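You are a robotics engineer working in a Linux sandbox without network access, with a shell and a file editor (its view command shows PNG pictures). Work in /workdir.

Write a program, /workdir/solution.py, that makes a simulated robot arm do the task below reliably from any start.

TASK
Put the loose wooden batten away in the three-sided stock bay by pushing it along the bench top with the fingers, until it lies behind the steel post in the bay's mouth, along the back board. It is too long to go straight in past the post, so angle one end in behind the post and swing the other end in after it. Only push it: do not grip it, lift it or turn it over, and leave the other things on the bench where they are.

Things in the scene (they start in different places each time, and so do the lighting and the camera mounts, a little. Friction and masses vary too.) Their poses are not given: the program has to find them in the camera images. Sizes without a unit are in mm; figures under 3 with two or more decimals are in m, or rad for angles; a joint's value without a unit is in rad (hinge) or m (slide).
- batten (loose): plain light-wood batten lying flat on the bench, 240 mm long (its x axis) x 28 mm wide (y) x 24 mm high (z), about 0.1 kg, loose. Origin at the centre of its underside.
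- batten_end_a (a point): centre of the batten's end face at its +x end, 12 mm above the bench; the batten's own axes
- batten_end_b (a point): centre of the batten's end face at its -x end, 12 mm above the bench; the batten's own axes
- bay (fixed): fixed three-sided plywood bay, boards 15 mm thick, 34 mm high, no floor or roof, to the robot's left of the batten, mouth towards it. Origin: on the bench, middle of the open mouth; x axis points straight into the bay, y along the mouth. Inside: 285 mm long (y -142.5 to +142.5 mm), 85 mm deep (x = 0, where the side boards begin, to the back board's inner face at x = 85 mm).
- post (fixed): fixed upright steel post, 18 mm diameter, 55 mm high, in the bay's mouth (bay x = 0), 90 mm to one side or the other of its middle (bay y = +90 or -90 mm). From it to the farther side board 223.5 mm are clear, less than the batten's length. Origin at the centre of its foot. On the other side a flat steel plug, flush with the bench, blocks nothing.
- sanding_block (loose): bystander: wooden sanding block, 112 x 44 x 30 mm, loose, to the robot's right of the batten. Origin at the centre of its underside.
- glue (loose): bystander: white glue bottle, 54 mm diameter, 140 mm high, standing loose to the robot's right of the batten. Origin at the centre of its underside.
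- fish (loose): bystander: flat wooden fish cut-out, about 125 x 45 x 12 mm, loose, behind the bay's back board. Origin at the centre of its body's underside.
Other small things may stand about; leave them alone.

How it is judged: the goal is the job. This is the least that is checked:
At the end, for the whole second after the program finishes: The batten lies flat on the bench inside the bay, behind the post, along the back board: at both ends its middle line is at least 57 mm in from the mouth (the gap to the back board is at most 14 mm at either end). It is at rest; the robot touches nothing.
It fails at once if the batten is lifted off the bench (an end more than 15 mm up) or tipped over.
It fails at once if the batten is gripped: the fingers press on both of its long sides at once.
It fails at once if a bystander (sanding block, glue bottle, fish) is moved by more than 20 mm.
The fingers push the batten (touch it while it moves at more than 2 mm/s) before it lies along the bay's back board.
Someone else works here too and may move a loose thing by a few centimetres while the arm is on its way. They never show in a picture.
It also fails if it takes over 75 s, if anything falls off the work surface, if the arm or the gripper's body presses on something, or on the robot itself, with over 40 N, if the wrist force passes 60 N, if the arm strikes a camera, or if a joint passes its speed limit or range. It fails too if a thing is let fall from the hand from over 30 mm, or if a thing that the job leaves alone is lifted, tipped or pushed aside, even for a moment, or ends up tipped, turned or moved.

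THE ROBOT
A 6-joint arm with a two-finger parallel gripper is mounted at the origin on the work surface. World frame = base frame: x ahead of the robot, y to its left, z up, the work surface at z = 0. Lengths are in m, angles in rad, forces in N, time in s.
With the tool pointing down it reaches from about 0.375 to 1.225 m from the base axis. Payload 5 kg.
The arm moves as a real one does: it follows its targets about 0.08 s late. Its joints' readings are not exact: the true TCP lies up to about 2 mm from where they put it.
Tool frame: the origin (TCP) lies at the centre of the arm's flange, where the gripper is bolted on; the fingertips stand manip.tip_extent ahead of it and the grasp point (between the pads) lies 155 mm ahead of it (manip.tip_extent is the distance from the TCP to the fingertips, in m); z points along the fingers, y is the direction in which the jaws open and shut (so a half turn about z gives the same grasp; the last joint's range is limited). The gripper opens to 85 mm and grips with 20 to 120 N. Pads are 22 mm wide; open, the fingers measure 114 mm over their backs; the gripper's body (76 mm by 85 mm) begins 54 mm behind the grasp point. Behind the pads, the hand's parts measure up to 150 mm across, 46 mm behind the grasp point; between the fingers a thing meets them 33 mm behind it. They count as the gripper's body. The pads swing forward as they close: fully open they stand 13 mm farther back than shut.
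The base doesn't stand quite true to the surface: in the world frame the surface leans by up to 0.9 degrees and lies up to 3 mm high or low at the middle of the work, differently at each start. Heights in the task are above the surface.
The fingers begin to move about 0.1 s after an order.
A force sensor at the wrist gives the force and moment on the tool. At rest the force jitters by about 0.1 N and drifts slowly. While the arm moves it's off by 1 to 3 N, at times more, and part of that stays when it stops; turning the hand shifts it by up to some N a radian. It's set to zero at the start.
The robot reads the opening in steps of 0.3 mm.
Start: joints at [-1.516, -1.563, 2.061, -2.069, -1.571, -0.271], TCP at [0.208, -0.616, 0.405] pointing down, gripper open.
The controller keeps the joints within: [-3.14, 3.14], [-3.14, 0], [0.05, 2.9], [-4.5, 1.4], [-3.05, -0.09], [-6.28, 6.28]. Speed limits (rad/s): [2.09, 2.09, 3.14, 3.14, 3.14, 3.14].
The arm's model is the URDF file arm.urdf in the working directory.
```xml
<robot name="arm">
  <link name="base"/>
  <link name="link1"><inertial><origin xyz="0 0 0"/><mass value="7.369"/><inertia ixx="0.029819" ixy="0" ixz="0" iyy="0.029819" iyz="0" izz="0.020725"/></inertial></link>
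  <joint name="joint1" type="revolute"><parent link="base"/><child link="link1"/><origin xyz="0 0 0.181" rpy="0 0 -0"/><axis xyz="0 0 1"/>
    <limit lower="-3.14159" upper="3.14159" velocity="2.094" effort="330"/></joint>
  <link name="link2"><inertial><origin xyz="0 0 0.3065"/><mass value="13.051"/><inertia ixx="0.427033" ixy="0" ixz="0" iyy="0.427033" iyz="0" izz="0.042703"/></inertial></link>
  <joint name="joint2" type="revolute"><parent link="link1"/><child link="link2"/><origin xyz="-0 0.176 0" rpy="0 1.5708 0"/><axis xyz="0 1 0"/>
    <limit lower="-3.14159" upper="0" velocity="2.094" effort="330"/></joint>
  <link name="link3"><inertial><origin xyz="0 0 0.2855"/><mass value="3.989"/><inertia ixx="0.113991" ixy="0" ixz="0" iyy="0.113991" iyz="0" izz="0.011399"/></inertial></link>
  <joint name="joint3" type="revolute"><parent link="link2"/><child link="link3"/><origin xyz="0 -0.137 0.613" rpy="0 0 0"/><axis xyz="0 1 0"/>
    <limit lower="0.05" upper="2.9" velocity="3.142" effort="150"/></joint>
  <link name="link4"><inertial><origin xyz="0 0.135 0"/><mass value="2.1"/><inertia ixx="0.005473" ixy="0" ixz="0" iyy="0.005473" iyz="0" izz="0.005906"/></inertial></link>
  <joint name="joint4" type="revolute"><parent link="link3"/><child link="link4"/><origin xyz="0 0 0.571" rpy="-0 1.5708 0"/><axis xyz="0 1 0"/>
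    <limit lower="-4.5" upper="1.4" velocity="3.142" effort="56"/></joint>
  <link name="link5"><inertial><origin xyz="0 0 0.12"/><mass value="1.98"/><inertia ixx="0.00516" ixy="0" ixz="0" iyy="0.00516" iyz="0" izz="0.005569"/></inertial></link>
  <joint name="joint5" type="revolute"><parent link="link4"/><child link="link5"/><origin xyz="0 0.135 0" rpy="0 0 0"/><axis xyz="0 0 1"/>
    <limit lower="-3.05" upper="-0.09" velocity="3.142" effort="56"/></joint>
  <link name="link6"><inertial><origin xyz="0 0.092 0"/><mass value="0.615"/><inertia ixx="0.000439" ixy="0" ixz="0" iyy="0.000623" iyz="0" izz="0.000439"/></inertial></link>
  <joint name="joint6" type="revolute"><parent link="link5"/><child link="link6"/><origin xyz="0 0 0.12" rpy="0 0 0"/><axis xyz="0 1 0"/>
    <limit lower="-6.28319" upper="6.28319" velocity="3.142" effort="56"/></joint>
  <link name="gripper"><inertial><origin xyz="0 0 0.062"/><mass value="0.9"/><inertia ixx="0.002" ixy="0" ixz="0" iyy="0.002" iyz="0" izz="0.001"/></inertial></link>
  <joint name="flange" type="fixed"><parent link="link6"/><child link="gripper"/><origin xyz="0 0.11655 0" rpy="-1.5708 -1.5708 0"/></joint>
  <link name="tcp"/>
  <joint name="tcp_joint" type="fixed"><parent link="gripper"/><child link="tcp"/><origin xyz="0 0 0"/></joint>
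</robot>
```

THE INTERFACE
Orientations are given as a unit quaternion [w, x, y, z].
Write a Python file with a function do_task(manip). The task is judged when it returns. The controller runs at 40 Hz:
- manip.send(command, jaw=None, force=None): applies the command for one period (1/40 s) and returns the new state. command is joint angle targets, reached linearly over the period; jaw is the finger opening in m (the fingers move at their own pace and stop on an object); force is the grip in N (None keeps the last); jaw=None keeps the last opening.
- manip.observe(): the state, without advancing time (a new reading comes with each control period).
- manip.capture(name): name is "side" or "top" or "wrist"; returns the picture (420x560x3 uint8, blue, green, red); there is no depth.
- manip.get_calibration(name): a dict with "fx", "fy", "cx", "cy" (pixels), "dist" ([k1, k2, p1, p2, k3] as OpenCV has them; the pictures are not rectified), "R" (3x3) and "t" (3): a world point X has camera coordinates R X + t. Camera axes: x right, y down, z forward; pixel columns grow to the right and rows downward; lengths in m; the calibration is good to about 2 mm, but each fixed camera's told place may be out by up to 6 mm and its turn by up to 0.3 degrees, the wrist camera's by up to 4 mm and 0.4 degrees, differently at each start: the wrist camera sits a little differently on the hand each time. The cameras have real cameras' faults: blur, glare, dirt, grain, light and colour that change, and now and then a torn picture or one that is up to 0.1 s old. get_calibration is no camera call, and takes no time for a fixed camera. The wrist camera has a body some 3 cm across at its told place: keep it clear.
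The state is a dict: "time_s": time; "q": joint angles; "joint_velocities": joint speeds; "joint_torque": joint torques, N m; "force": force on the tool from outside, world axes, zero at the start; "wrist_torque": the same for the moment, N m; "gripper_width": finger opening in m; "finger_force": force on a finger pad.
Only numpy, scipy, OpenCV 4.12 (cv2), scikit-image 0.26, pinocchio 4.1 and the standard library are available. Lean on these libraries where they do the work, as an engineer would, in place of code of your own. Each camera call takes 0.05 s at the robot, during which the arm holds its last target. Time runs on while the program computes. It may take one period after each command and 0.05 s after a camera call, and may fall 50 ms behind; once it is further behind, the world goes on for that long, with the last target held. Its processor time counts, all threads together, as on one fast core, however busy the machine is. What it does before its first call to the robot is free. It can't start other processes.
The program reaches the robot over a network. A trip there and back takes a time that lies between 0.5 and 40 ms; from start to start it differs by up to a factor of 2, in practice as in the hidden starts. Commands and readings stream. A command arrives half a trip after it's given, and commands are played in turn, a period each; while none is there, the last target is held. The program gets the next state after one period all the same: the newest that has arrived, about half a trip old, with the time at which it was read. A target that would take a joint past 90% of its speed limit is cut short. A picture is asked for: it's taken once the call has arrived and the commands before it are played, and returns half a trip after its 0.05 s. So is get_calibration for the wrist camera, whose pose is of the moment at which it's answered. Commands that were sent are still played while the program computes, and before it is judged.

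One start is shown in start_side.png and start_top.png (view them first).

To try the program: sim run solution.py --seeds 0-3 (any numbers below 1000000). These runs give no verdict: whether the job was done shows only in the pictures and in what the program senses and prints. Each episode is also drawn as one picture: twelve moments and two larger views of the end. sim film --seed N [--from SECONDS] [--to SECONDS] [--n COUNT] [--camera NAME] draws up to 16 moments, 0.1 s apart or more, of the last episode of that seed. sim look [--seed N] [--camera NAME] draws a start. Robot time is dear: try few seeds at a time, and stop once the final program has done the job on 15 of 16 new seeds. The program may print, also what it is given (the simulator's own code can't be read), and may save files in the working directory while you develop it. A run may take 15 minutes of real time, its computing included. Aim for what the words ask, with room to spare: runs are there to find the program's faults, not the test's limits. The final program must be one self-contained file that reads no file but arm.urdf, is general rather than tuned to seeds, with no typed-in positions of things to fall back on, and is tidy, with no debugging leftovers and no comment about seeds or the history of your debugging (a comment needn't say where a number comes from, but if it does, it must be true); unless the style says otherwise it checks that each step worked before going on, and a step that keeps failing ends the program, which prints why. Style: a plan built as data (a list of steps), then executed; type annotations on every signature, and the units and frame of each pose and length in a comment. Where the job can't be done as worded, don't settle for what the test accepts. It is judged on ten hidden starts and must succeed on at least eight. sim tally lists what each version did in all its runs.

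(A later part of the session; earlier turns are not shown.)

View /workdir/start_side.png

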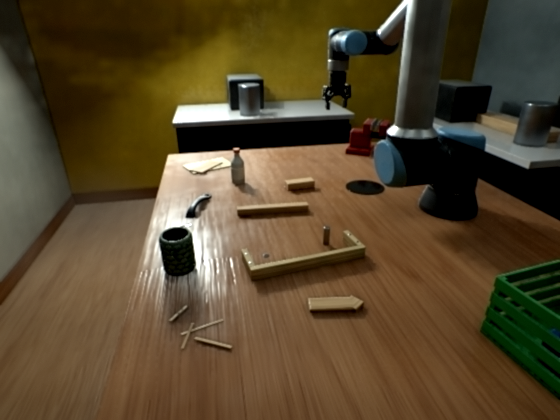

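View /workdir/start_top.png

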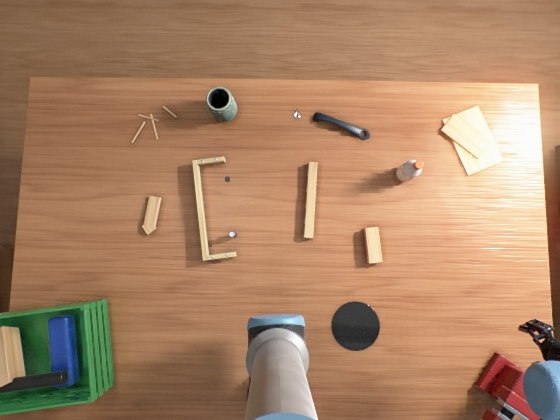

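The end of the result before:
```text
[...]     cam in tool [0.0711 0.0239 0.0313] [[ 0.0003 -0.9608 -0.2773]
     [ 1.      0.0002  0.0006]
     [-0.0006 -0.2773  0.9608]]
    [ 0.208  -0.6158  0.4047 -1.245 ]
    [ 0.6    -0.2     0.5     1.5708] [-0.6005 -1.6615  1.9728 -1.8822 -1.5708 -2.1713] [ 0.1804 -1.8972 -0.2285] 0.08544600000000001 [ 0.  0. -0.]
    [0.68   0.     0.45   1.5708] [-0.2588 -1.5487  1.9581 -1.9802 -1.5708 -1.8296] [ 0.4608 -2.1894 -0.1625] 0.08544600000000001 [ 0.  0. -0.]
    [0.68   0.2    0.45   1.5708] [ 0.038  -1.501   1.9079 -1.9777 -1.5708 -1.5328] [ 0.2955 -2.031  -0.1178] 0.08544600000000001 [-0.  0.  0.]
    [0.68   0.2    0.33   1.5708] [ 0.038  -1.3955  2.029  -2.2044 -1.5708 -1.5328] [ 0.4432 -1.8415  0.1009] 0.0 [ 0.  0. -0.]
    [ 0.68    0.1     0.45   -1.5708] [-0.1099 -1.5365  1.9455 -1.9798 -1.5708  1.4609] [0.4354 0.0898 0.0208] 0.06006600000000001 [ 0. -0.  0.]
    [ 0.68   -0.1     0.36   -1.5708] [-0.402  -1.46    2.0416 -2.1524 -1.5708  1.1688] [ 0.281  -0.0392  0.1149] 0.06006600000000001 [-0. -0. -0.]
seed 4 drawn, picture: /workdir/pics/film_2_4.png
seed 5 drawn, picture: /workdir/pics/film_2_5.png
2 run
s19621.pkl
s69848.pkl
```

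```bash
cd /workdir; python3 -c "
import cv2,numpy as np,pickle,glob
rows=[]
for f in glob.glob('data/s*.pkl'):
  o=pickle.load(open(f,'rb'));I=[x[1] for x in o if x[0]=='wrist'][1:]
  rows+=[np.hstack(I[:3]),np.hstack(I[3:])]
cv2.imwrite('m.png',np.vstack(rows))"
```

View /workdir/m.png

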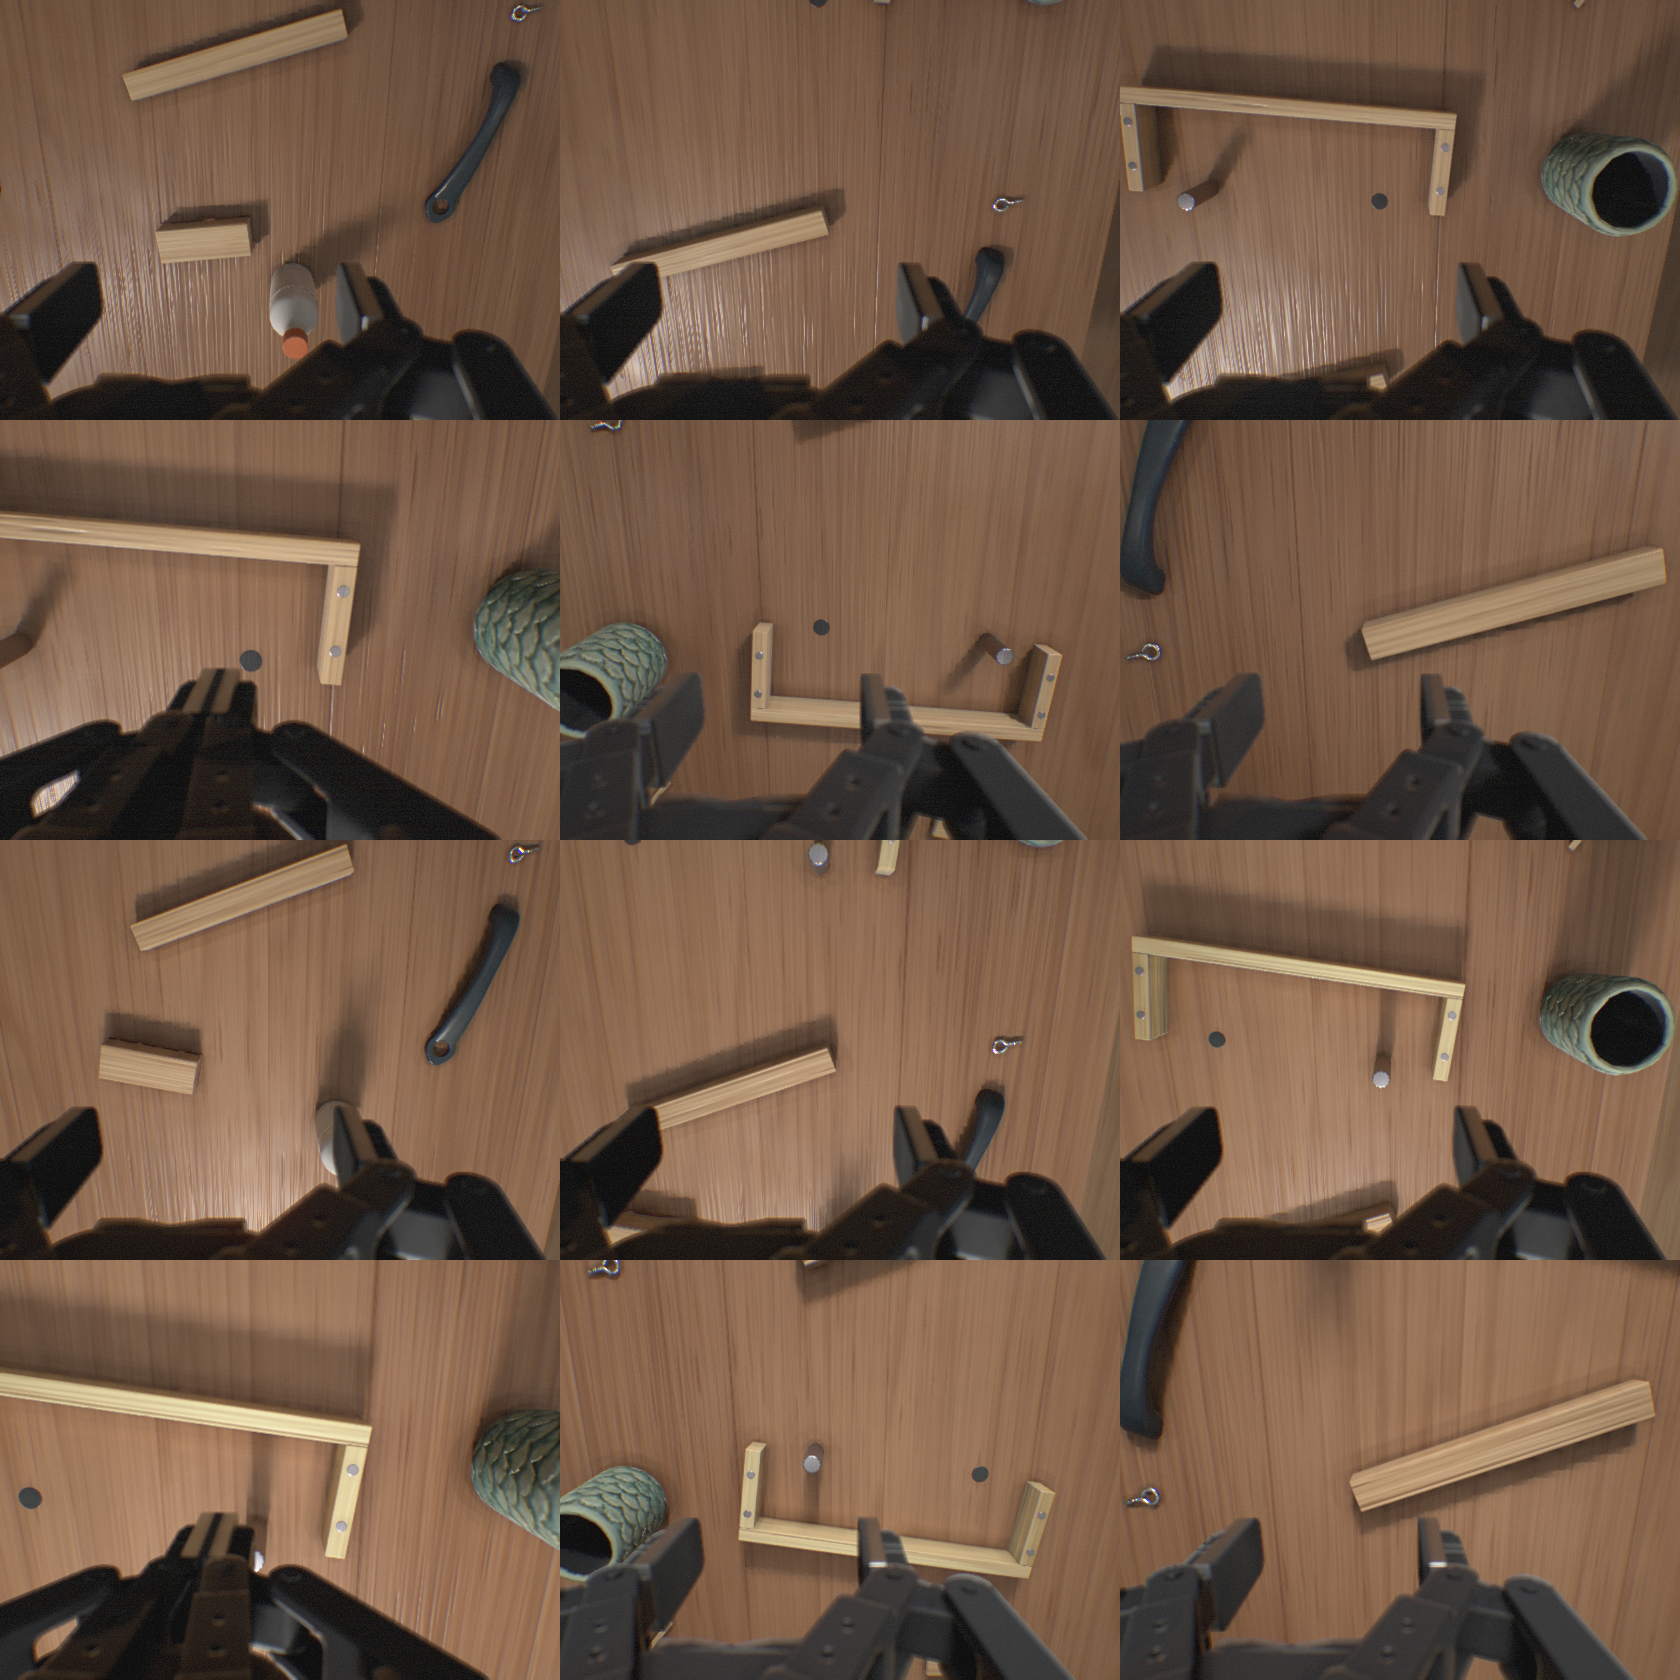

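```bash
cd /workdir; python3 -c "
import cv2,numpy as np,pickle,glob
ims=[]
for f in glob.glob('data/s*.pkl'):
  o=pickle.load(open(f,'rb'));I=[x[1] for x in o if x[0]=='wrist'][1:]
  ims+=[I[1],I[4]]
for i in (5,6): ims.append(cv2.resize(cv2.imread(f'pics/look_{i}.png')[100:310,130:410],None,fx=2,fy=2))
rows=[]
for im in ims:
  f=cv2.GaussianBlur(im.astype('f4'),(0,0),0.8)+4;b,g,r=cv2.split(f)
  def n(a,s): return cv2.cvtColor(np.clip(100+(a-np.median(a))*s,0,255).astype('u1'),8)
  rows.append(np.hstack([im,n(np.log(g/r),900),n((g-b)/np.maximum(r-b,10),400)])[60:350])
cv2.imwrite('m.png',np.vstack(rows))"
```

View /workdir/m.png

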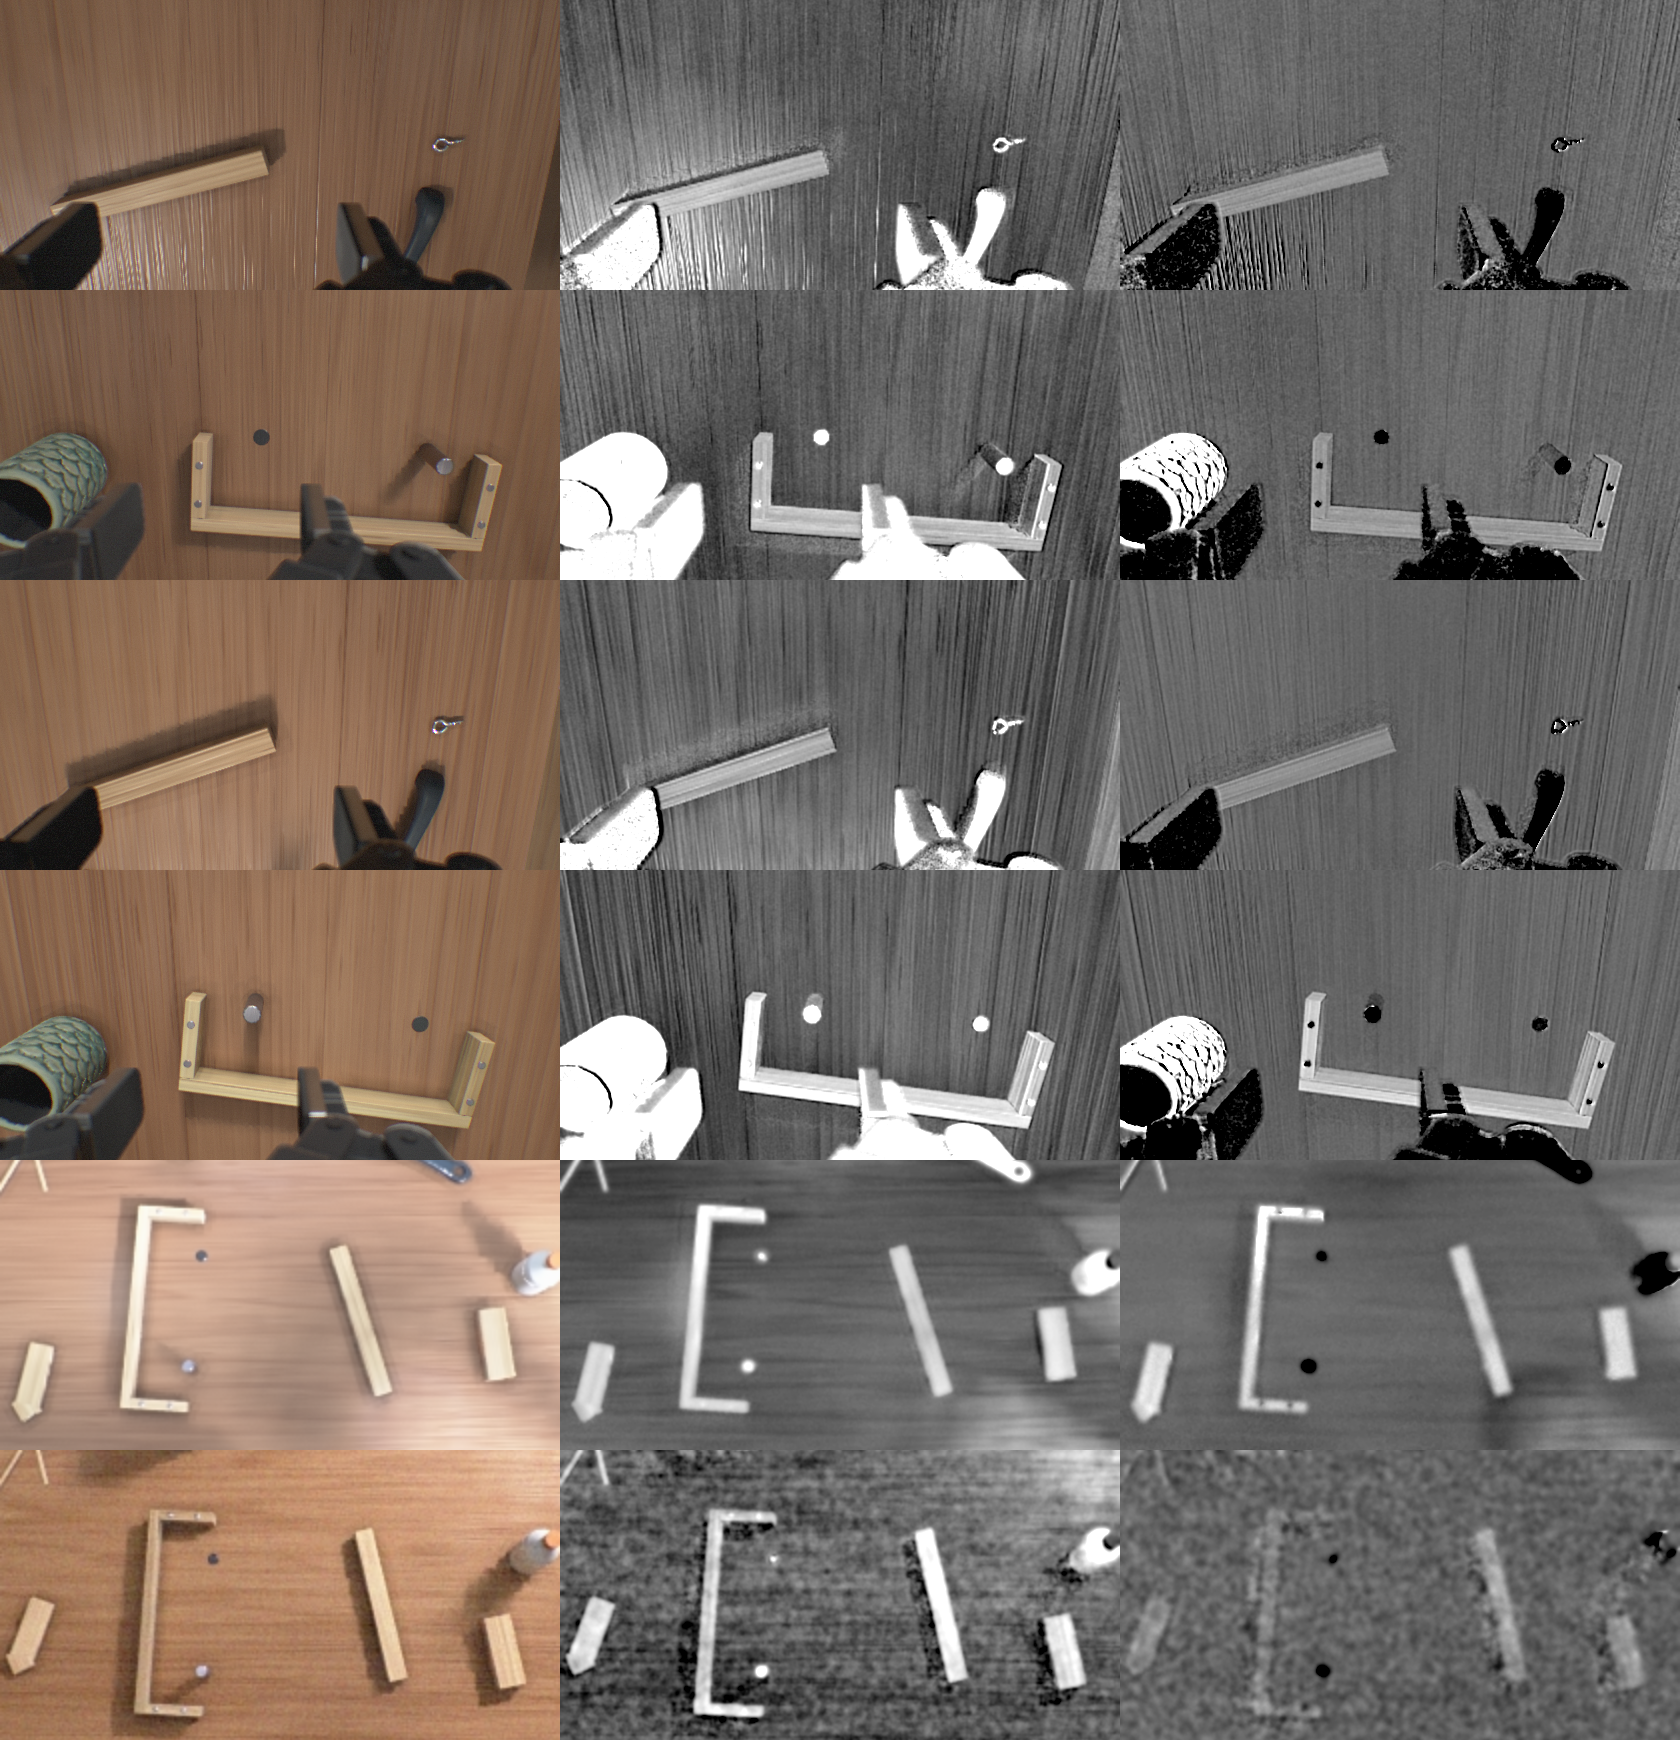

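```bash
cd /workdir; cat > solution.py <<'E'
"""Push the batten into the stock bay, behind the post and along the back board.

Two spread fingers steer the batten broadside until it lies aslant in the bay's mouth, the shut
fingers slide it lengthwise so that one end passes behind the post, and the spread fingers swing
the other end in. The wrist camera measures the batten again after every push.

Units: m, rad, s, N. A planar pose is (x, y, heading). Frames:
  world   the robot's base frame.
  bay     origin in the middle of the mouth, x into the bay, y along the mouth.
  batten  origin at its centre, x ACROSS it (towards the bay), y ALONG it, so that it has
          heading 0 in the bay frame when it is put away.
  hand    origin midway between the fingertips, x towards the wrist camera, y along the jaws'
          travel. A hand pose is (x, y, z of the fingertips, heading), fingers pointing down.
"""
from dataclasses import dataclass, field
from typing import Any, Callable, Optional

import cv2
import numpy as np
import pinocchio as pin
from numpy.typing import ArrayLike
from scipy.interpolate import make_interp_spline
from scipy.ndimage import gaussian_filter, map_coordinates, median_filter
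from scipy.optimize import least_squares

Array = np.ndarray
Rect = tuple[float, float, float, float]  # x min, x max, y min, y max; m, in the thing's frame


@dataclass(frozen=True)
class Shape:
    """A flat-topped wooden thing; lengths in m, in its own frame."""
    name: str
    outline: Array  # corners of the top face, anticlockwise
    height: float


# The things; m, each in its own frame, the post in the bay frame.
HALF_LENGTH, HALF_WIDTH = 0.120, 0.014
BAY_DEPTH, BAY_HALF, BOARD = 0.085, 0.1425, 0.015
POST_Y, POST_RADIUS, POST_HEIGHT = 0.090, 0.009, 0.055
BATTEN = Shape("batten", np.array([[1, -1], [1, 1], [-1, 1], [-1, -1]])
               * [HALF_WIDTH, HALF_LENGTH], 0.024)
BAY = Shape("bay", np.array([
    [0, -BAY_HALF], [0, -BAY_HALF - BOARD], [BAY_DEPTH + BOARD, -BAY_HALF - BOARD],
    [BAY_DEPTH + BOARD, BAY_HALF + BOARD], [0, BAY_HALF + BOARD], [0, BAY_HALF],
    [BAY_DEPTH, BAY_HALF], [BAY_DEPTH, -BAY_HALF]]), 0.034)

# The batten's way in; m and rad, bay frame, for a post at +y (mirrored for a post at -y).
TUCKED = np.array([-0.002, 0.012, np.radians(-30)])  # pose with one end behind the post
SLIDE = 0.075          # lengthwise travel from beside the post to TUCKED
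TURN_RADIUS = 0.135    # tightest turn; with its centre beyond the batten's end both fingers bear
MAX_CRAB = 0.2         # lengthwise travel per broadside travel entrusted to finger friction
WANTED_CLEARANCE = 0.013   # batten to post and side boards, as planned
LEAST_CLEARANCE = 0.005    # ... and the least with which a push is still made
CHECK_CLEARANCE = 0.045    # ... and where the batten is measured again before it enters
STOWED_GAP = 0.006     # largest accepted gap to the back board

# The hand; lengths in m, heights are of the fingertips above the bench.
PAD_HALF_WIDTH, FINGER_THICKNESS = 0.011, 0.008
FULL_OPENING, PAD_RETREAT = 0.085, 0.013
STEER_OPENING, SWING_OPENING = 0.080, 0.050
SWING_OFFSET = 0.014   # along the batten, away from the post, for the knuckles to clear it
STANDOFF = 0.011       # between fingers and batten as they come down
PUSH_HEIGHT, HOVER_HEIGHT = 0.011, 0.075
TRAVEL_SPEED, LOWER_SPEED, PUSH_SPEED, FEEL_SPEED = 0.45, 0.12, 0.06, 0.012  # m/s
TURN_LEVER = 0.22      # m of travel that a turn of 1 rad counts as
BLOCKED_FORCE, SEATED_FORCE = 9.0, 4.0  # N, change of the wrist force during a move
PERIOD = 0.025         # s

# The cameras.
WORK_AREA: Rect = (0.35, 1.0, -0.55, 0.55)  # world frame, searched in the top picture
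BAY_VIEW, BATTEN_VIEW = 0.40, 0.31  # m, wrist camera above the bench
FINGER_ROW = 238       # the fingers may cover the wrist picture from this pixel row down


class StepError(Exception):
    """An attempt at a step did not work; the message says why."""


# ---------------------------------------------------------------- planar geometry

def rotation(angle: float) -> Array:
    return np.array([[np.cos(angle), -np.sin(angle)], [np.sin(angle), np.cos(angle)]])


def place(frame: Array, points: ArrayLike) -> Array:
    """Points (..., 2) given in `frame`, expressed in its parent frame."""
    return np.asarray(points) @ rotation(frame[2]).T + frame[:2]


def compose(frame: Array, poses: ArrayLike) -> Array:
    """Poses (..., 3) given in `frame`, expressed in its parent frame."""
    poses = np.asarray(poses, float)
    return np.concatenate([place(frame, poses[..., :2]), poses[..., 2:] + frame[2]], -1)


def relative(frame: Array, pose: Array) -> Array:
    """A pose given in the parent of `frame`, expressed in `frame`."""
    return np.append((pose[:2] - frame[:2]) @ rotation(frame[2]), pose[2] - frame[2])


def at_height(points: Array, z: float) -> Array:
    """Points (..., 2) raised to (..., 3)."""
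    return np.concatenate([points, np.full(points.shape[:-1] + (1,), z)], -1)


def separation(shape: Shape, first: Array, second: Array) -> float:
    """The farthest that a corner lies from itself in two poses of the same frame, m."""
    return np.linalg.norm(place(first, shape.outline) - place(second, shape.outline), axis=1).max()


# ---------------------------------------------------------------- the arm

class Arm:
    """Moves the hand through hand poses in the world frame."""

    def __init__(self, manip: Any) -> None:
        self.model = pin.buildModelFromUrdf("arm.urdf")
        self.data = self.model.createData()
        self.tcp = self.model.getFrameId("tcp")
        self.manip = manip
        self.state = manip.observe()
        self.joints = np.array(self.state["q"])
        self.opening = FULL_OPENING
        flange = self.flange()
        heading = np.arctan2(flange.rotation[1, 0], flange.rotation[0, 0])
        self.pose = np.append(flange.translation - [0, 0, self.finger_reach()], heading)

    def flange(self) -> pin.SE3:
        """The commanded TCP in the world frame."""
        pin.framesForwardKinematics(self.model, self.data, self.joints)
        return self.data.oMf[self.tcp].copy()

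    def finger_reach(self) -> float:
        """TCP to fingertips, m; the power approximates the arc on which the pads swing back."""
        return self.manip.tip_extent - PAD_RETREAT * (self.opening / FULL_OPENING) ** 2.5

    def set_opening(self, opening: float) -> None:
        """Order a finger opening (m) with the next commands, the flange staying where it is."""
        reach = self.finger_reach()
        self.opening = opening
        self.pose[2] += reach - self.finger_reach()

    def command(self, pose: Array) -> None:
        """Send one period's joint targets for a hand pose close to the last."""
        position = pose[:3] + [0, 0, self.finger_reach()]
        orientation = pin.rpy.rpyToMatrix(np.pi, 0.0, pose[3])
        for _ in range(3):
            flange = self.flange()
            error = np.append(position - flange.translation,
                              pin.log3(orientation @ flange.rotation.T))
            jacobian = pin.computeFrameJacobian(self.model, self.data, self.joints, self.tcp,
                                                pin.LOCAL_WORLD_ALIGNED)
            self.joints = self.joints + np.linalg.solve(jacobian, error)
        self.pose = pose.copy()
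        self.state = self.manip.send(self.joints, self.opening)

    def hold(self, seconds: float) -> None:
        for _ in range(round(seconds / PERIOD)):
            self.command(self.pose)

    def move(self, waypoints: ArrayLike, speed: float, force_limit: float = np.inf) -> bool:
        """Follow hand poses at `speed` (m/s); back off and return False at `force_limit` (N)."""
        path = np.vstack([self.pose, waypoints])
        steps = np.linalg.norm(np.diff(path, axis=0) * [1, 1, 1, TURN_LEVER], axis=1) + 1e-9
        along = np.append(0, np.cumsum(steps))
        ramp = np.hanning(round((0.2 + 0.8 * speed) / PERIOD))
        rate = np.convolve(np.ones(int(along[-1] / speed / PERIOD) + 1), ramp)
        poses = make_interp_spline(along, path, k=1)(along[-1] * np.cumsum(rate) / rate.sum())
        unloaded = np.array(self.state["force"])
        for index, pose in enumerate(poses):
            self.command(pose)
            if np.linalg.norm(self.state["force"] - unloaded) > force_limit:
                for earlier in poses[max(index - 12, 0):max(index - 3, 1)][::-2]:
                    self.command(earlier)
                return False
        return True

    def move_to_height(self, z: float, speed: float, force_limit: float = np.inf) -> bool:
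        """Move the fingertips straight up or down to world height z (m)."""
        return self.move([*self.pose[:2], z, self.pose[3]], speed, force_limit)


# ---------------------------------------------------------------- seeing

@dataclass(frozen=True)
class Sighting:
    pose: Array   # planar pose, world frame
    bench: float  # m, world height of the bench under the thing


class View:
    """One calibrated picture. `shift` (m, world x and y) corrects the camera's told place."""

    def __init__(self, manip: Any, camera: str, shift: ArrayLike = (0.0, 0.0)) -> None:
        self.image = manip.capture(camera).astype(np.float32)
        told = manip.get_calibration(camera)
        self.matrix = np.array([[told["fx"], 0, told["cx"]], [0, told["fy"], told["cy"]], [0, 0, 1]])
        self.distortion = np.asarray(told["dist"], float)
        self.turn = np.asarray(told["R"], float)
        self.centre = -self.turn.T @ told["t"] + np.append(shift, 0)  # m, world frame
        self.usable = np.ones(self.image.shape[:2], np.uint8)
        if camera == "wrist":
            self.usable[FINGER_ROW:] = 0
        # Light wood is yellower than the bench; shadow and white glare hardly change this measure.
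        blue, self.green, red = cv2.split(self.image)
        hue = (self.green - blue) / np.maximum(red - blue, 1)
        self.yellow = self.green - blue - np.median(hue[self.usable > 0][::7]) * (red - blue)

    def project(self, points: Array) -> Array:
        """Pixels (column, row) of world points (..., 3)."""
        seen = (points.reshape(-1, 3) - self.centre) @ self.turn.T
        pixels = cv2.projectPoints(seen, np.zeros(3), np.zeros(3), self.matrix, self.distortion)[0]
        return pixels.reshape(points.shape[:-1] + (2,))

    def sample(self, layers: list[Array], points: Array) -> list[Array]:
        """Each picture layer's values at world points (..., 3); 0 outside the picture."""
        where = np.moveaxis(self.project(points), -1, 0)[::-1]
        return [map_coordinates(layer, where, order=1, output=float) for layer in layers]

    def plan_view(self, layers: list[Array], area: Rect, z: float, cell: float) -> list[Array]:
        """Picture layers as maps of a world area at height z: x by column, y by row."""
        size = round((area[1] - area[0]) / cell), round((area[3] - area[2]) / cell)
        corner = np.array([area[0], area[2], z]) - self.centre
        cell_to_ray = self.turn @ np.column_stack([[cell, 0, 0], [0, cell, 0], corner])
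        maps = cv2.initUndistortRectifyMap(self.matrix, self.distortion, np.linalg.inv(cell_to_ray),
                                           np.eye(3), size, cv2.CV_32FC1)
        return [cv2.remap(layer, *maps, cv2.INTER_LINEAR) for layer in layers]

    def hide(self, outline: Array, bench: float, height: float) -> None:
        """Mark as unusable the pixels of an upright prism with this world outline."""
        foot, top = (np.round(self.project(at_height(outline, z))).astype(np.int32)
                     for z in (bench, bench + height))
        walls = [np.array([foot[i - 1], foot[i], top[i], top[i - 1]]) for i in range(len(top))]
        for face in [top, *walls]:
            cv2.fillPoly(self.usable, [face], 0)
            cv2.polylines(self.usable, [face], True, 0, 4)


def search(view: View, shape: Shape, area: Rect, headings: Array, bench: float) -> Sighting:
    """Find a shape to a few mm by matching its outline, turned to each world heading."""
    cell, surround = 0.003, 0.018  # m
    layers = [cv2.GaussianBlur(layer, (0, 0), 0.7) for layer in (view.green, view.yellow)]
    green, yellow, usable = view.plan_view([*layers, view.usable], area, bench + shape.height, cell)
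    if not usable.any():
        raise StepError(f"the {shape.name} is out of view")
    wood = np.zeros_like(green)
    for layer, contrast in ((green, 40), (yellow, 6)):  # grey levels from bench to light wood
        layer[usable == 0] = np.median(layer[usable > 0])
        background = cv2.resize(median_filter(layer[::4, ::4], 11), layer.shape[::-1])
        wood += np.clip((layer - background) / contrast, -0.2, 1) * usable
    best_score, best_pose = 0.0, np.zeros(3)
    for heading in headings:
        corners = shape.outline @ rotation(heading).T
        origin = corners.min(0) - surround
        template = np.zeros(np.ceil((corners.max(0) + surround - origin) / cell).astype(int)[::-1],
                            np.float32)
        cv2.fillPoly(template, [np.round((corners - origin) / cell * 16).astype(np.int32)], 1, shift=4)
        template = np.where(template > 0, 1 / template.sum(), -1 / (1 - template).sum())
        _, score, _, spot = cv2.minMaxLoc(cv2.matchTemplate(wood, template, cv2.TM_CCORR))
        if score > best_score:
            best_score = score
            best_pose = np.append(np.array(spot) * cell + area[::2] - origin, heading)
    if best_score < 0.3:
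        raise StepError(f"nothing in the picture looks like the {shape.name}")
    return Sighting(best_pose, bench)


def find_edges(view: View, shape: Shape, guess: Sighting, reach: float) -> Array:
    """Look within `reach` (m) of those top edges that stand out against the bench.

    A row per point: place (2) and outward normal (2) in the shape's frame, and the world ray (3)
    on which the edge was seen.
    """
    offsets = np.arange(-reach, reach, 0.00025)
    wood = view.green + 3 * view.yellow
    camera = relative(guess.pose, view.centre)[:2]
    rows = [np.empty((0, 7))]
    for start, end in zip(shape.outline, np.roll(shape.outline, -1, 0)):
        length = np.linalg.norm(end - start)
        normal = rotation(-np.pi / 2) @ (end - start) / length
        if (camera - start) @ normal > 0.025:  # the wall under this edge is in sight
            continue
        spots = np.linspace(start, end, min(int(length / 0.002), 44))[2:-2]
        lines = at_height(place(guess.pose, spots[:, None] + offsets[:, None] * normal),
                          guess.bench + shape.height)
        profiles, usable = view.sample([wood, view.usable], lines)
        drop = gaussian_filter(profiles, (0.7, 2), order=(0, 1), mode="nearest").argmin(1)
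        rays = lines[np.arange(len(spots)), drop] - view.centre
        found = np.hstack([spots, np.tile(normal, (len(spots), 1)), rays])
        rows.append(found[usable.min(1) > 0.99])
    return np.vstack(rows)


def edge_errors(unknowns: Array, edges: Array, camera: Array, height: float) -> Array:
    """How far outside the outline the seen edges lie (m), for a world pose and bench height."""
    rays = edges[:, 4:]
    seen = camera[:2] + rays[:, :2] * (unknowns[3] + height - camera[2]) / rays[:, 2:]
    local = (seen - unknowns[:2]) @ rotation(unknowns[2])
    return ((local - edges[:, :2]) * edges[:, 2:4]).sum(1)


def refine(view: View, shape: Shape, guess: Sighting) -> Sighting:
    """Fit the pose to the shape's edges; its known length gives the bench's height too."""
    for reach in (0.008, 0.004, 0.002):
        edges = find_edges(view, shape, guess, reach)
        if len(edges) < 30:
            raise StepError(f"too little of the {shape.name} is in view")
        fit = least_squares(edge_errors, np.append(guess.pose, guess.bench), loss="soft_l1",
                            f_scale=0.0003, args=(edges, view.centre, shape.height))
        guess = Sighting(fit.x[:3], fit.x[3])
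    good = np.abs(fit.fun) < 0.001
    at_ends = min((good & (edges[:, 3] * end > 0.5)).sum() for end in (-1, 1))
    if good.mean() < 0.7 or at_ends < 4 or abs(guess.bench) > 0.016:
        raise StepError(f"the edges in the picture do not fit the {shape.name}")
    return guess


def post_evidence(view: View, bay: Sighting) -> float:
    """Positive for a post at bay +y: its grey top shows at post height, the plug at the bench."""
    disc = 0.004 * np.array([[0, 0], [1, 0], [0, 1], [-1, 0], [0, -1]])
    evidence = 0.0
    for side in (1, -1):
        for height, sign in ((POST_HEIGHT, side), (0.0, -side)):
            spots = at_height(place(bay.pose, disc + [0, side * POST_Y]), bay.bench + height)
            blue, red = view.sample([view.image[..., 0], view.image[..., 2]], spots)
            evidence += sign * np.log((blue.mean() + 1) / (red.mean() + 1))
    return evidence


# ---------------------------------------------------------------- the batten's paths
# Poses and paths (a pose per row) are the batten's, in the bay frame; `side` is the sign of the
# post's bay y.

def clearance(path: Array, side: int) -> Array:
    """Distance (m) from the batten to the post or the nearer side board, at each pose."""
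    board = np.vstack([[0, BAY_HALF + BOARD], np.linspace([0, BAY_HALF], [BAY_DEPTH, BAY_HALF], 15)])
    dx, dy = (np.vstack([[0, side * POST_Y], board, board * [1, -1]]) - path[:, None, :2]).T
    cos, sin = np.cos(path[:, 2]), np.sin(path[:, 2])
    beyond = np.array([np.abs(cos * dx + sin * dy) - HALF_WIDTH,
                       np.abs(cos * dy - sin * dx) - HALF_LENGTH])
    distance = np.linalg.norm(np.maximum(beyond, 0), axis=0) + np.minimum(beyond.max(0), 0)
    distance[0] -= POST_RADIUS
    return distance.min(0)


def back_gaps(pose: Array) -> Array:
    """The gap (m) to the back board at either end of the batten."""
    return BAY_DEPTH - place(pose, BATTEN.outline[:2])[:, 0]


def lengthwise_path(start: Array, travel: float) -> Array:
    return compose(start, np.linspace([0, 0, 0], [0, travel, 0], 30))


def broadside_path(start: Array, length: float, steering: Array, crab: float) -> Array:
    """Arcs in a row, `length` m in all; steering and crab are shares (-1 to 1) of their limits."""
    steering = np.repeat(steering, 10)
    step = length / len(steering)
    turns = steering * step / TURN_RADIUS
    headings = start[2] + np.cumsum(turns) - turns / 2
    moves = step * (1 + 1j * crab * MAX_CRAB * (1 - steering ** 2)) * np.exp(1j * headings)
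    return np.cumsum(np.vstack([start, np.column_stack([moves.real, moves.imag, turns])]), axis=0)


def entry_path(start: Array, side: int, may_shift: bool = False) -> Optional[Array]:
    """A broadside path into the mouth, beside the post, or None if there is none.

    With `may_shift` the path may begin anywhere on the batten's long axis.
    """
    goal = compose(TUCKED * [1, side, side], [0, -side * SLIDE, 0])

    def build(unknowns: Array) -> Array:
        first = compose(start, [0, unknowns[0] * may_shift, 0])
        return broadside_path(first, unknowns[1], unknowns[3:], unknowns[2])

    def miss(path: Array) -> Array:
        return relative(goal, path[-1]) / [0.003, 0.007, 0.035]  # shares of what is tolerated

    def costs(unknowns: Array) -> Array:
        path = build(unknowns)
        crowding = np.maximum(WANTED_CLEARANCE - clearance(path, side), 0)
        return np.concatenate([8 * miss(path), crowding / 0.003, unknowns[:1] / 0.05, unknowns[2:]])

    upper = np.array([0.15, 0.7, 1, 1, 1, 1, 1, 1])  # shift, length, crab, steering of five arcs
    lower, initial = -upper, np.zeros_like(upper)
    lower[1], initial[1] = 0, min(np.linalg.norm(goal[:2] - start[:2]), upper[1])
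    path = build(least_squares(costs, initial, bounds=(lower, upper), x_scale=upper,
                               ftol=1e-3, max_nfev=40).x)
    if np.abs(miss(path)).max() > 1 or clearance(path, side).min() < 1.5 * LEAST_CLEARANCE:
        return None
    return path


def tuck_path(start: Array, side: int) -> Array:
    """Lengthwise to behind the post, stopping short of the back board."""
    path = lengthwise_path(start, (side * TUCKED[1] - start[1]) / np.cos(start[2]))
    return np.array([start, *(pose for pose in path if back_gaps(pose).min() > LEAST_CLEARANCE)])


def swing_path(start: Array) -> Array:
    """One arc that ends parallel to the back board, just short of it."""
    headings = np.linspace(start[2], 0, 40)
    moves = np.cumsum(np.column_stack([np.cos(headings), np.sin(headings)]), axis=0)
    moves -= moves[0]
    depth = max(BAY_DEPTH - HALF_WIDTH - 0.004 - start[0], 0)
    return np.column_stack([start[:2] + moves * depth / moves[-1, 0], headings])


def can_swing(pose: Array, side: int) -> bool:
    return clearance(swing_path(pose), side).min() > LEAST_CLEARANCE


# ---------------------------------------------------------------- measuring and pushing

@dataclass
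class Job:
    """The robot and what it knows so far."""
    arm: Arm
    bay: Optional[Sighting] = None
    batten: Optional[Sighting] = None
    measured: bool = False  # the wrist camera has measured the batten since it last moved
    side: int = 0           # sign of the post's bay y; 0 while unknown
    camera_error: Array = field(default_factory=lambda: np.zeros(2))  # m, hand frame

    def batten_in_bay(self) -> Array:
        """The batten's pose in the bay frame."""
        return relative(self.bay.pose, self.batten.pose)


def wrist_view(job: Job) -> View:
    """A wrist picture; once the bay and post are known, they are masked out."""
    view = View(job.arm.manip, "wrist", rotation(job.arm.pose[3]) @ job.camera_error)
    if job.side:
        post = np.sign(BATTEN.outline) * POST_RADIUS + [0, job.side * POST_Y]
        for outline, height in ((BAY.outline, BAY.height), (post, POST_HEIGHT)):
            view.hide(place(job.bay.pose, outline), job.bay.bench, height)
    return view


def aim_camera(arm: Arm, target: Array, z: float) -> None:
    """Bring the wrist camera to rest at world height z (m) over a planar world pose."""
    told = arm.manip.get_calibration("wrist")
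    lever = -np.transpose(told["R"]) @ told["t"] - arm.pose[:3]  # fingertips to camera, world
    hand = compose(target, [*([0.010, 0] - lever[:2] @ rotation(arm.pose[3])), 0])
    arm.move([hand[0], hand[1], z - lever[2], hand[2]], TRAVEL_SPEED)
    arm.hold(0.25)


def sight(job: Job, shape: Shape, guess: Sighting) -> tuple[Sighting, View]:
    """Measure a thing under the wrist camera; two pictures must agree."""
    x, y, heading = guess.pose
    area = (x - 0.25, x + 0.25, y - 0.25, y + 0.25)
    headings = heading + np.radians(np.arange(-30, 31, 2.5))
    earlier: list[Sighting] = []
    problem = StepError(f"no two pictures of the {shape.name} agree")
    for _ in range(5):
        view = wrist_view(job)
        try:
            found = refine(view, shape, search(view, shape, area, headings, guess.bench))
        except StepError as error:
            problem = error
            continue
        for other in earlier:
            if separation(shape, found.pose, other.pose) < 0.001:
                return Sighting((found.pose + other.pose) / 2, (found.bench + other.bench) / 2), view
        earlier.append(found)
    raise problem


def survey(job: Job) -> None:
    """Find the bay and the batten roughly with the top camera."""
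    view = View(job.arm.manip, "top")
    bay = search(view, BAY, WORK_AREA, np.radians(np.arange(45, 136, 2.5)), 0.0)
    view.hide(place(bay.pose, BAY.outline), bay.bench, BAY.height)
    batten = search(view, BATTEN, WORK_AREA, bay.pose[2] + np.radians(np.arange(-75, 76, 2.5)), 0.0)
    job.bay, job.batten = bay, batten


def measure_bay(job: Job) -> None:
    """Measure bay and post twice, half a turn apart: the camera's offset changes sign between."""
    sightings, evidence = [], []
    guess = job.bay
    for turn in (-np.pi, 0.0):
        aim_camera(job.arm, compose(guess.pose, [BAY_DEPTH / 2, 0, turn]), BAY_VIEW)
        guess, view = sight(job, BAY, guess)
        sightings.append(guess)
        evidence.append(post_evidence(view, guess))
    if evidence[0] * evidence[1] <= 0 or abs(sum(evidence)) < 0.4:
        raise StepError("the post cannot be told from the plug")
    first, second = sightings
    job.bay = Sighting((first.pose + second.pose) / 2, (first.bench + second.bench) / 2)
    job.camera_error = (job.bay.pose - second.pose)[:2] @ rotation(job.arm.pose[3])
    job.side = int(np.sign(sum(evidence)))


def measure_batten(job: Job) -> None:
    """Measure the batten from straight above, after a look from higher up if it has strayed."""
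    try:
        aim_camera(job.arm, job.batten.pose, BATTEN_VIEW)
        job.batten, _ = sight(job, BATTEN, job.batten)
    except StepError:
        for z in (1.6 * BATTEN_VIEW, BATTEN_VIEW):
            aim_camera(job.arm, job.batten.pose, z)
            job.batten, _ = sight(job, BATTEN, job.batten)
    job.measured = True


def check_unmoved(job: Job) -> None:
    """Make sure, from close by, that the batten's edges are still where they were measured."""
    for _ in range(3):
        view = wrist_view(job)
        edges = find_edges(view, BATTEN, job.batten, 0.009)
        errors = edge_errors(np.append(job.batten.pose, job.batten.bench), edges, view.centre,
                             BATTEN.height)
        if (np.abs(errors) < 0.003).sum() >= 0.6 * len(errors):
            return
    raise StepError("the batten was moved as the hand came up to it")


def push(job: Job, path: Array, contact: Array, direction: Array, opening: float,
         seat: bool = False) -> None:
    """Push the batten along a path (bay frame), then lift the hand clear.

    `contact` is the hand's place (m) and `direction` the way it pushes, both in the batten frame.
    With `seat`, the hand creeps on at the end until it feels the back board.
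    """
    arm = job.arm
    nearing = (path[:, 0] - path[0, 0]) / (BAY_DEPTH - path[0, 0])
    bench = job.batten.bench + nearing * (job.bay.bench - job.batten.bench)  # m, world heights
    poses = compose(job.bay.pose, path)

    def hand(index: int, advance: float = 0.0, height: float = PUSH_HEIGHT) -> Array:
        spot = place(poses[index], contact + advance * direction)
        return np.array([*spot, bench[index] + height, poses[index, 2]])

    job.measured = False
    arm.set_opening(opening)
    arm.move(hand(0, -STANDOFF, HOVER_HEIGHT), TRAVEL_SPEED)
    for _ in range(8):
        arm.hold(0.2)
        if abs(arm.state["gripper_width"] - opening) < 0.002:
            break
    else:
        raise StepError("the fingers did not reach their opening")
    check_unmoved(job)
    try:
        for height, speed in ((BATTEN.height + 0.007, LOWER_SPEED),
                              (BATTEN.height - 0.005, FEEL_SPEED), (PUSH_HEIGHT, PUSH_SPEED)):
            if not arm.move(hand(0, -STANDOFF, height), speed, BLOCKED_FORCE):
                raise StepError("the fingers came down on something")
        if not arm.move([hand(i) for i in range(len(path))], PUSH_SPEED, BLOCKED_FORCE):
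            raise StepError("the push was blocked")
        if seat:
            arm.move(hand(-1, 0.008), FEEL_SPEED / 2, SEATED_FORCE)
        arm.move(hand(-1, -0.005), PUSH_SPEED)
    finally:
        arm.move_to_height(bench[-1] + HOVER_HEIGHT, 2 * LOWER_SPEED)
        arm.hold(0.1)


def push_broadside(job: Job, path: Array, opening: float, offset: float = 0.0,
                   seat: bool = False) -> None:
    """Push one long side with both fingers, centred `offset` (m) along the batten's y."""
    contact = np.array([-HALF_WIDTH - PAD_HALF_WIDTH, offset])
    push(job, path, contact, np.array([1.0, 0.0]), opening, seat)


def push_end(job: Job, path: Array) -> None:
    """Push an end face with the back of the shut fingers."""
    direction = np.array([0.0, np.copysign(1, relative(path[0], path[-1])[1])])
    push(job, path, -(HALF_LENGTH + FINGER_THICKNESS) * direction, direction, 0.0)


def steer_into_mouth(job: Job) -> None:
    """Make the next push towards the mouth: line up, stop short for a look, or go in."""
    start = job.batten_in_bay()
    path = entry_path(start, job.side)
    if path is None:
        path = entry_path(start, job.side, may_shift=True)
        if path is None:
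            raise StepError("no clear path leads from the batten into the mouth")
        push_end(job, lengthwise_path(start, relative(start, path[0])[1]))
        return
    near = np.argmax(clearance(path, job.side) < CHECK_CLEARANCE)
    if separation(BATTEN, start, path[near]) > 0.03:
        path = path[:near]
    push_broadside(job, path, STEER_OPENING)


def slide_behind_post(job: Job) -> None:
    if not in_mouth(job):
        raise StepError("the batten no longer points between the post and the back board")
    push_end(job, tuck_path(job.batten_in_bay(), job.side))


def swing_in(job: Job) -> None:
    if not behind_post(job):
        raise StepError("the batten would catch on the post or a side board")
    push_broadside(job, swing_path(job.batten_in_bay()), SWING_OPENING, -job.side * SWING_OFFSET,
                   seat=True)


# ---------------------------------------------------------------- the plan

def surveyed(job: Job) -> bool:
    return job.batten is not None and job.batten_in_bay()[0] < 0


def post_known(job: Job) -> bool:
    return job.side != 0


def in_mouth(job: Job) -> bool:
    """A lengthwise push from here would pass the post and leave room for the swing."""
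    path = tuck_path(job.batten_in_bay(), job.side)
    return clearance(path, job.side).min() > LEAST_CLEARANCE and can_swing(path[-1], job.side)


def behind_post(job: Job) -> bool:
    return can_swing(job.batten_in_bay(), job.side)


def stowed(job: Job) -> bool:
    pose = job.batten_in_bay()
    return np.abs(back_gaps(pose)).max() < STOWED_GAP and abs(pose[1]) < BAY_HALF


@dataclass(frozen=True)
class Step:
    name: str
    act: Callable[[Job], None]
    done: Callable[[Job], bool]
    tries: int
    moves_batten: bool = False  # then it is judged, and planned, on a fresh measurement


PLAN = [
    Step("find the bay and the batten", survey, surveyed, 4),
    Step("measure the bay and its post", measure_bay, post_known, 3),
    Step("steer the batten aslant into the mouth", steer_into_mouth, in_mouth, 7, True),
    Step("slide one end behind the post", slide_behind_post, behind_post, 3, True),
    Step("swing the other end in", swing_in, stowed, 3, True),
]


def run_step(job: Job, step: Step) -> Optional[str]:
    """Act until the step's check holds. Returns why it failed, or None."""
    problem = "its check still fails"
    for tries_left in range(step.tries, -1, -1):
        try:
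            if step.moves_batten and not job.measured:
                measure_batten(job)
            if step.done(job):
                return None
            if tries_left:
                step.act(job)
        except StepError as error:
            problem = str(error)
            job.measured = False
            print(f"{step.name}: {problem}")
    return problem


def do_task(manip: Any) -> None:
    cv2.setNumThreads(1)
    job = Job(Arm(manip))
    for step in PLAN:
        problem = run_step(job, step)
        if problem:
            print(f"Stopped: could not {step.name}: {problem}.")
            return
        print(f"{job.arm.state['time_s']:4.1f} s  done: {step.name}")
    gaps = 1000 * back_gaps(job.batten_in_bay())
    print(f"The batten is put away, its ends {gaps[0]:.1f} and {gaps[1]:.1f} mm from the back board.")
E
cat > off.py <<'E'
import pickle,glob,time,numpy as np,cv2
from solution import *
cv2.setNumThreads(1)
np.set_printoptions(precision=4,suppress=True)
class Fake:
    def __init__(s,r): s.r=r
    def capture(s,n): return s.r[1]
    def get_calibration(s,n): return s.r[2]
if __name__=='__main__':
  for f in glob.glob('data/s*.pkl'):
    o=pickle.load(open(f,'rb'))
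    class A: manip=Fake(o[0])
    j=Job(A);t=time.time();survey(j);print(j.bay,j.batten,j.batten_in_bay(),time.time()-t)
    W=[x for x in o if x[0]=='wrist'][1:]
    for i,sh,g in((0,BATTEN,j.batten),(5,BATTEN,j.batten),(2,BAY,j.bay)):
        t=time.time();v=View(Fake(W[i]),'wrist');x,y,h=g.pose
        s=search(v,sh,(x-.25,x+.25,y-.25,y+.25),h+np.radians(np.arange(-30,31,2.5)),0)
        try:r=refine(v,sh,s)
        except StepError as e:r=e
        print(sh.name,s,r,time.time()-t, post_evidence(v,s) if sh is BAY else '')
  rng=np.random.default_rng(0);n=[0,0,0];t=time.time()
  for i in range(200):
    s=rng.uniform([-.33,-.06,-.55],[-.2,.06,.55]);p=entry_path(s,1);k=0
    if p is None:
        p=entry_path(s,1,True);k=1 if p is not None else 2
        if k==2 or n[1]<10:print(s,None if p is None else (relative(s,p[0])[1],entry_path(p[0],1) is not None))
    n[k]+=1
  print(n,(time.time()-t)/200)
  g=compose(TUCKED,[0,-SLIDE,0]);p=tuck_path(g,1);print(g,clearance(p,1).min(),back_gaps(p[-1]),clearance(swing_path(p[-1]),1).min(),swing_path(p[-1])[-1])
E
python3 off.py; for s in $(seq 10 49); do sim look --seed $s --camera top; done | tail -1
```

```text
Sighting(pose=array([0.5849, 0.1597, 1.4835]), bench=0.0) Sighting(pose=array([ 0.5685, -0.0944,  1.8326]), bench=0.0) [-0.2546 -0.0058  0.3491] 0.1216726303100586
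batten Sighting(pose=array([ 0.5701, -0.0958,  1.8326]), bench=0) Sighting(pose=array([ 0.5732, -0.0936,  1.8402]), bench=np.float64(-0.006365912043159169)) 0.026005268096923828 
batten Sighting(pose=array([ 0.5731, -0.1018,  1.8326]), bench=0) Sighting(pose=array([ 0.5692, -0.0989,  1.8398]), bench=np.float64(-0.005705144778383316)) 0.027476787567138672 
bay Sighting(pose=array([0.5878, 0.1635, 1.4835]), bench=0) Sighting(pose=array([0.5903, 0.1637, 1.4885]), bench=np.float64(-0.0015410387222437435)) 0.04471778869628906 1.0609541862821552
Sighting(pose=array([0.5891, 0.1403, 1.3963]), bench=0.0) Sighting(pose=array([ 0.5756, -0.0968,  1.9199]), bench=0.0) [-0.2359 -0.0278  0.5236] 0.10962748527526855
batten Sighting(pose=array([ 0.5811, -0.0976,  1.9199]), bench=0) Sighting(pose=array([ 0.5806, -0.0972,  1.9049]), bench=np.float64(-0.0021205628535550685)) 0.02430582046508789 
batten Sighting(pose=array([ 0.5811, -0.1006,  1.9199]), bench=0) Sighting(pose=array([ 0.5803, -0.0975,  1.9046]), bench=np.float64(-0.0013189322657603116)) 0.02645707130432129 
bay Sighting(pose=array([0.5973, 0.1449, 1.4399]), bench=0) Sighting(pose=array([0.5947, 0.1462, 1.4269]), bench=np.float64(-0.0012266544717546622)) 0.04299569129943848 -1.1163042138486665
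[-0.2668  0.0467  0.4774] (np.float64(-0.06494333962666839), True)
[-0.2177  0.0577  0.5029] None
[-0.2156  0.0375  0.1847] (np.float64(-0.03761720548450133), True)
[-0.2054  0.0511  0.2731] (np.float64(-0.0683531734463921), True)
[-0.2164 -0.0033  0.4539] (np.float64(-0.02570788805136432), True)
[-0.2249 -0.0013  0.5376] (np.float64(-0.04050306852947172), True)
[-0.2379  0.0347  0.3291] (np.float64(-0.04061007024590894), True)
[-0.2385  0.0385  0.53  ] (np.float64(-0.09276884936120139), True)
[-0.2203 -0.0091  0.5277] (np.float64(-0.029307010368040034), True)
[-0.2086  0.0221  0.3562] (np.float64(-0.046372597686938015), True)
[-0.2608  0.0376  0.5467] (np.float64(-0.07691578131334881), True)
[-0.2037  0.0477  0.5067] None
[185, 13, 2] 0.0192352819442749
[-0.0395 -0.053  -0.5236] 0.014267949192431116 [0.1349 0.0149] 0.014267949192431116 [ 0.067 -0.006  0.   ]
picture: /workdir/pics/look_50.png
```

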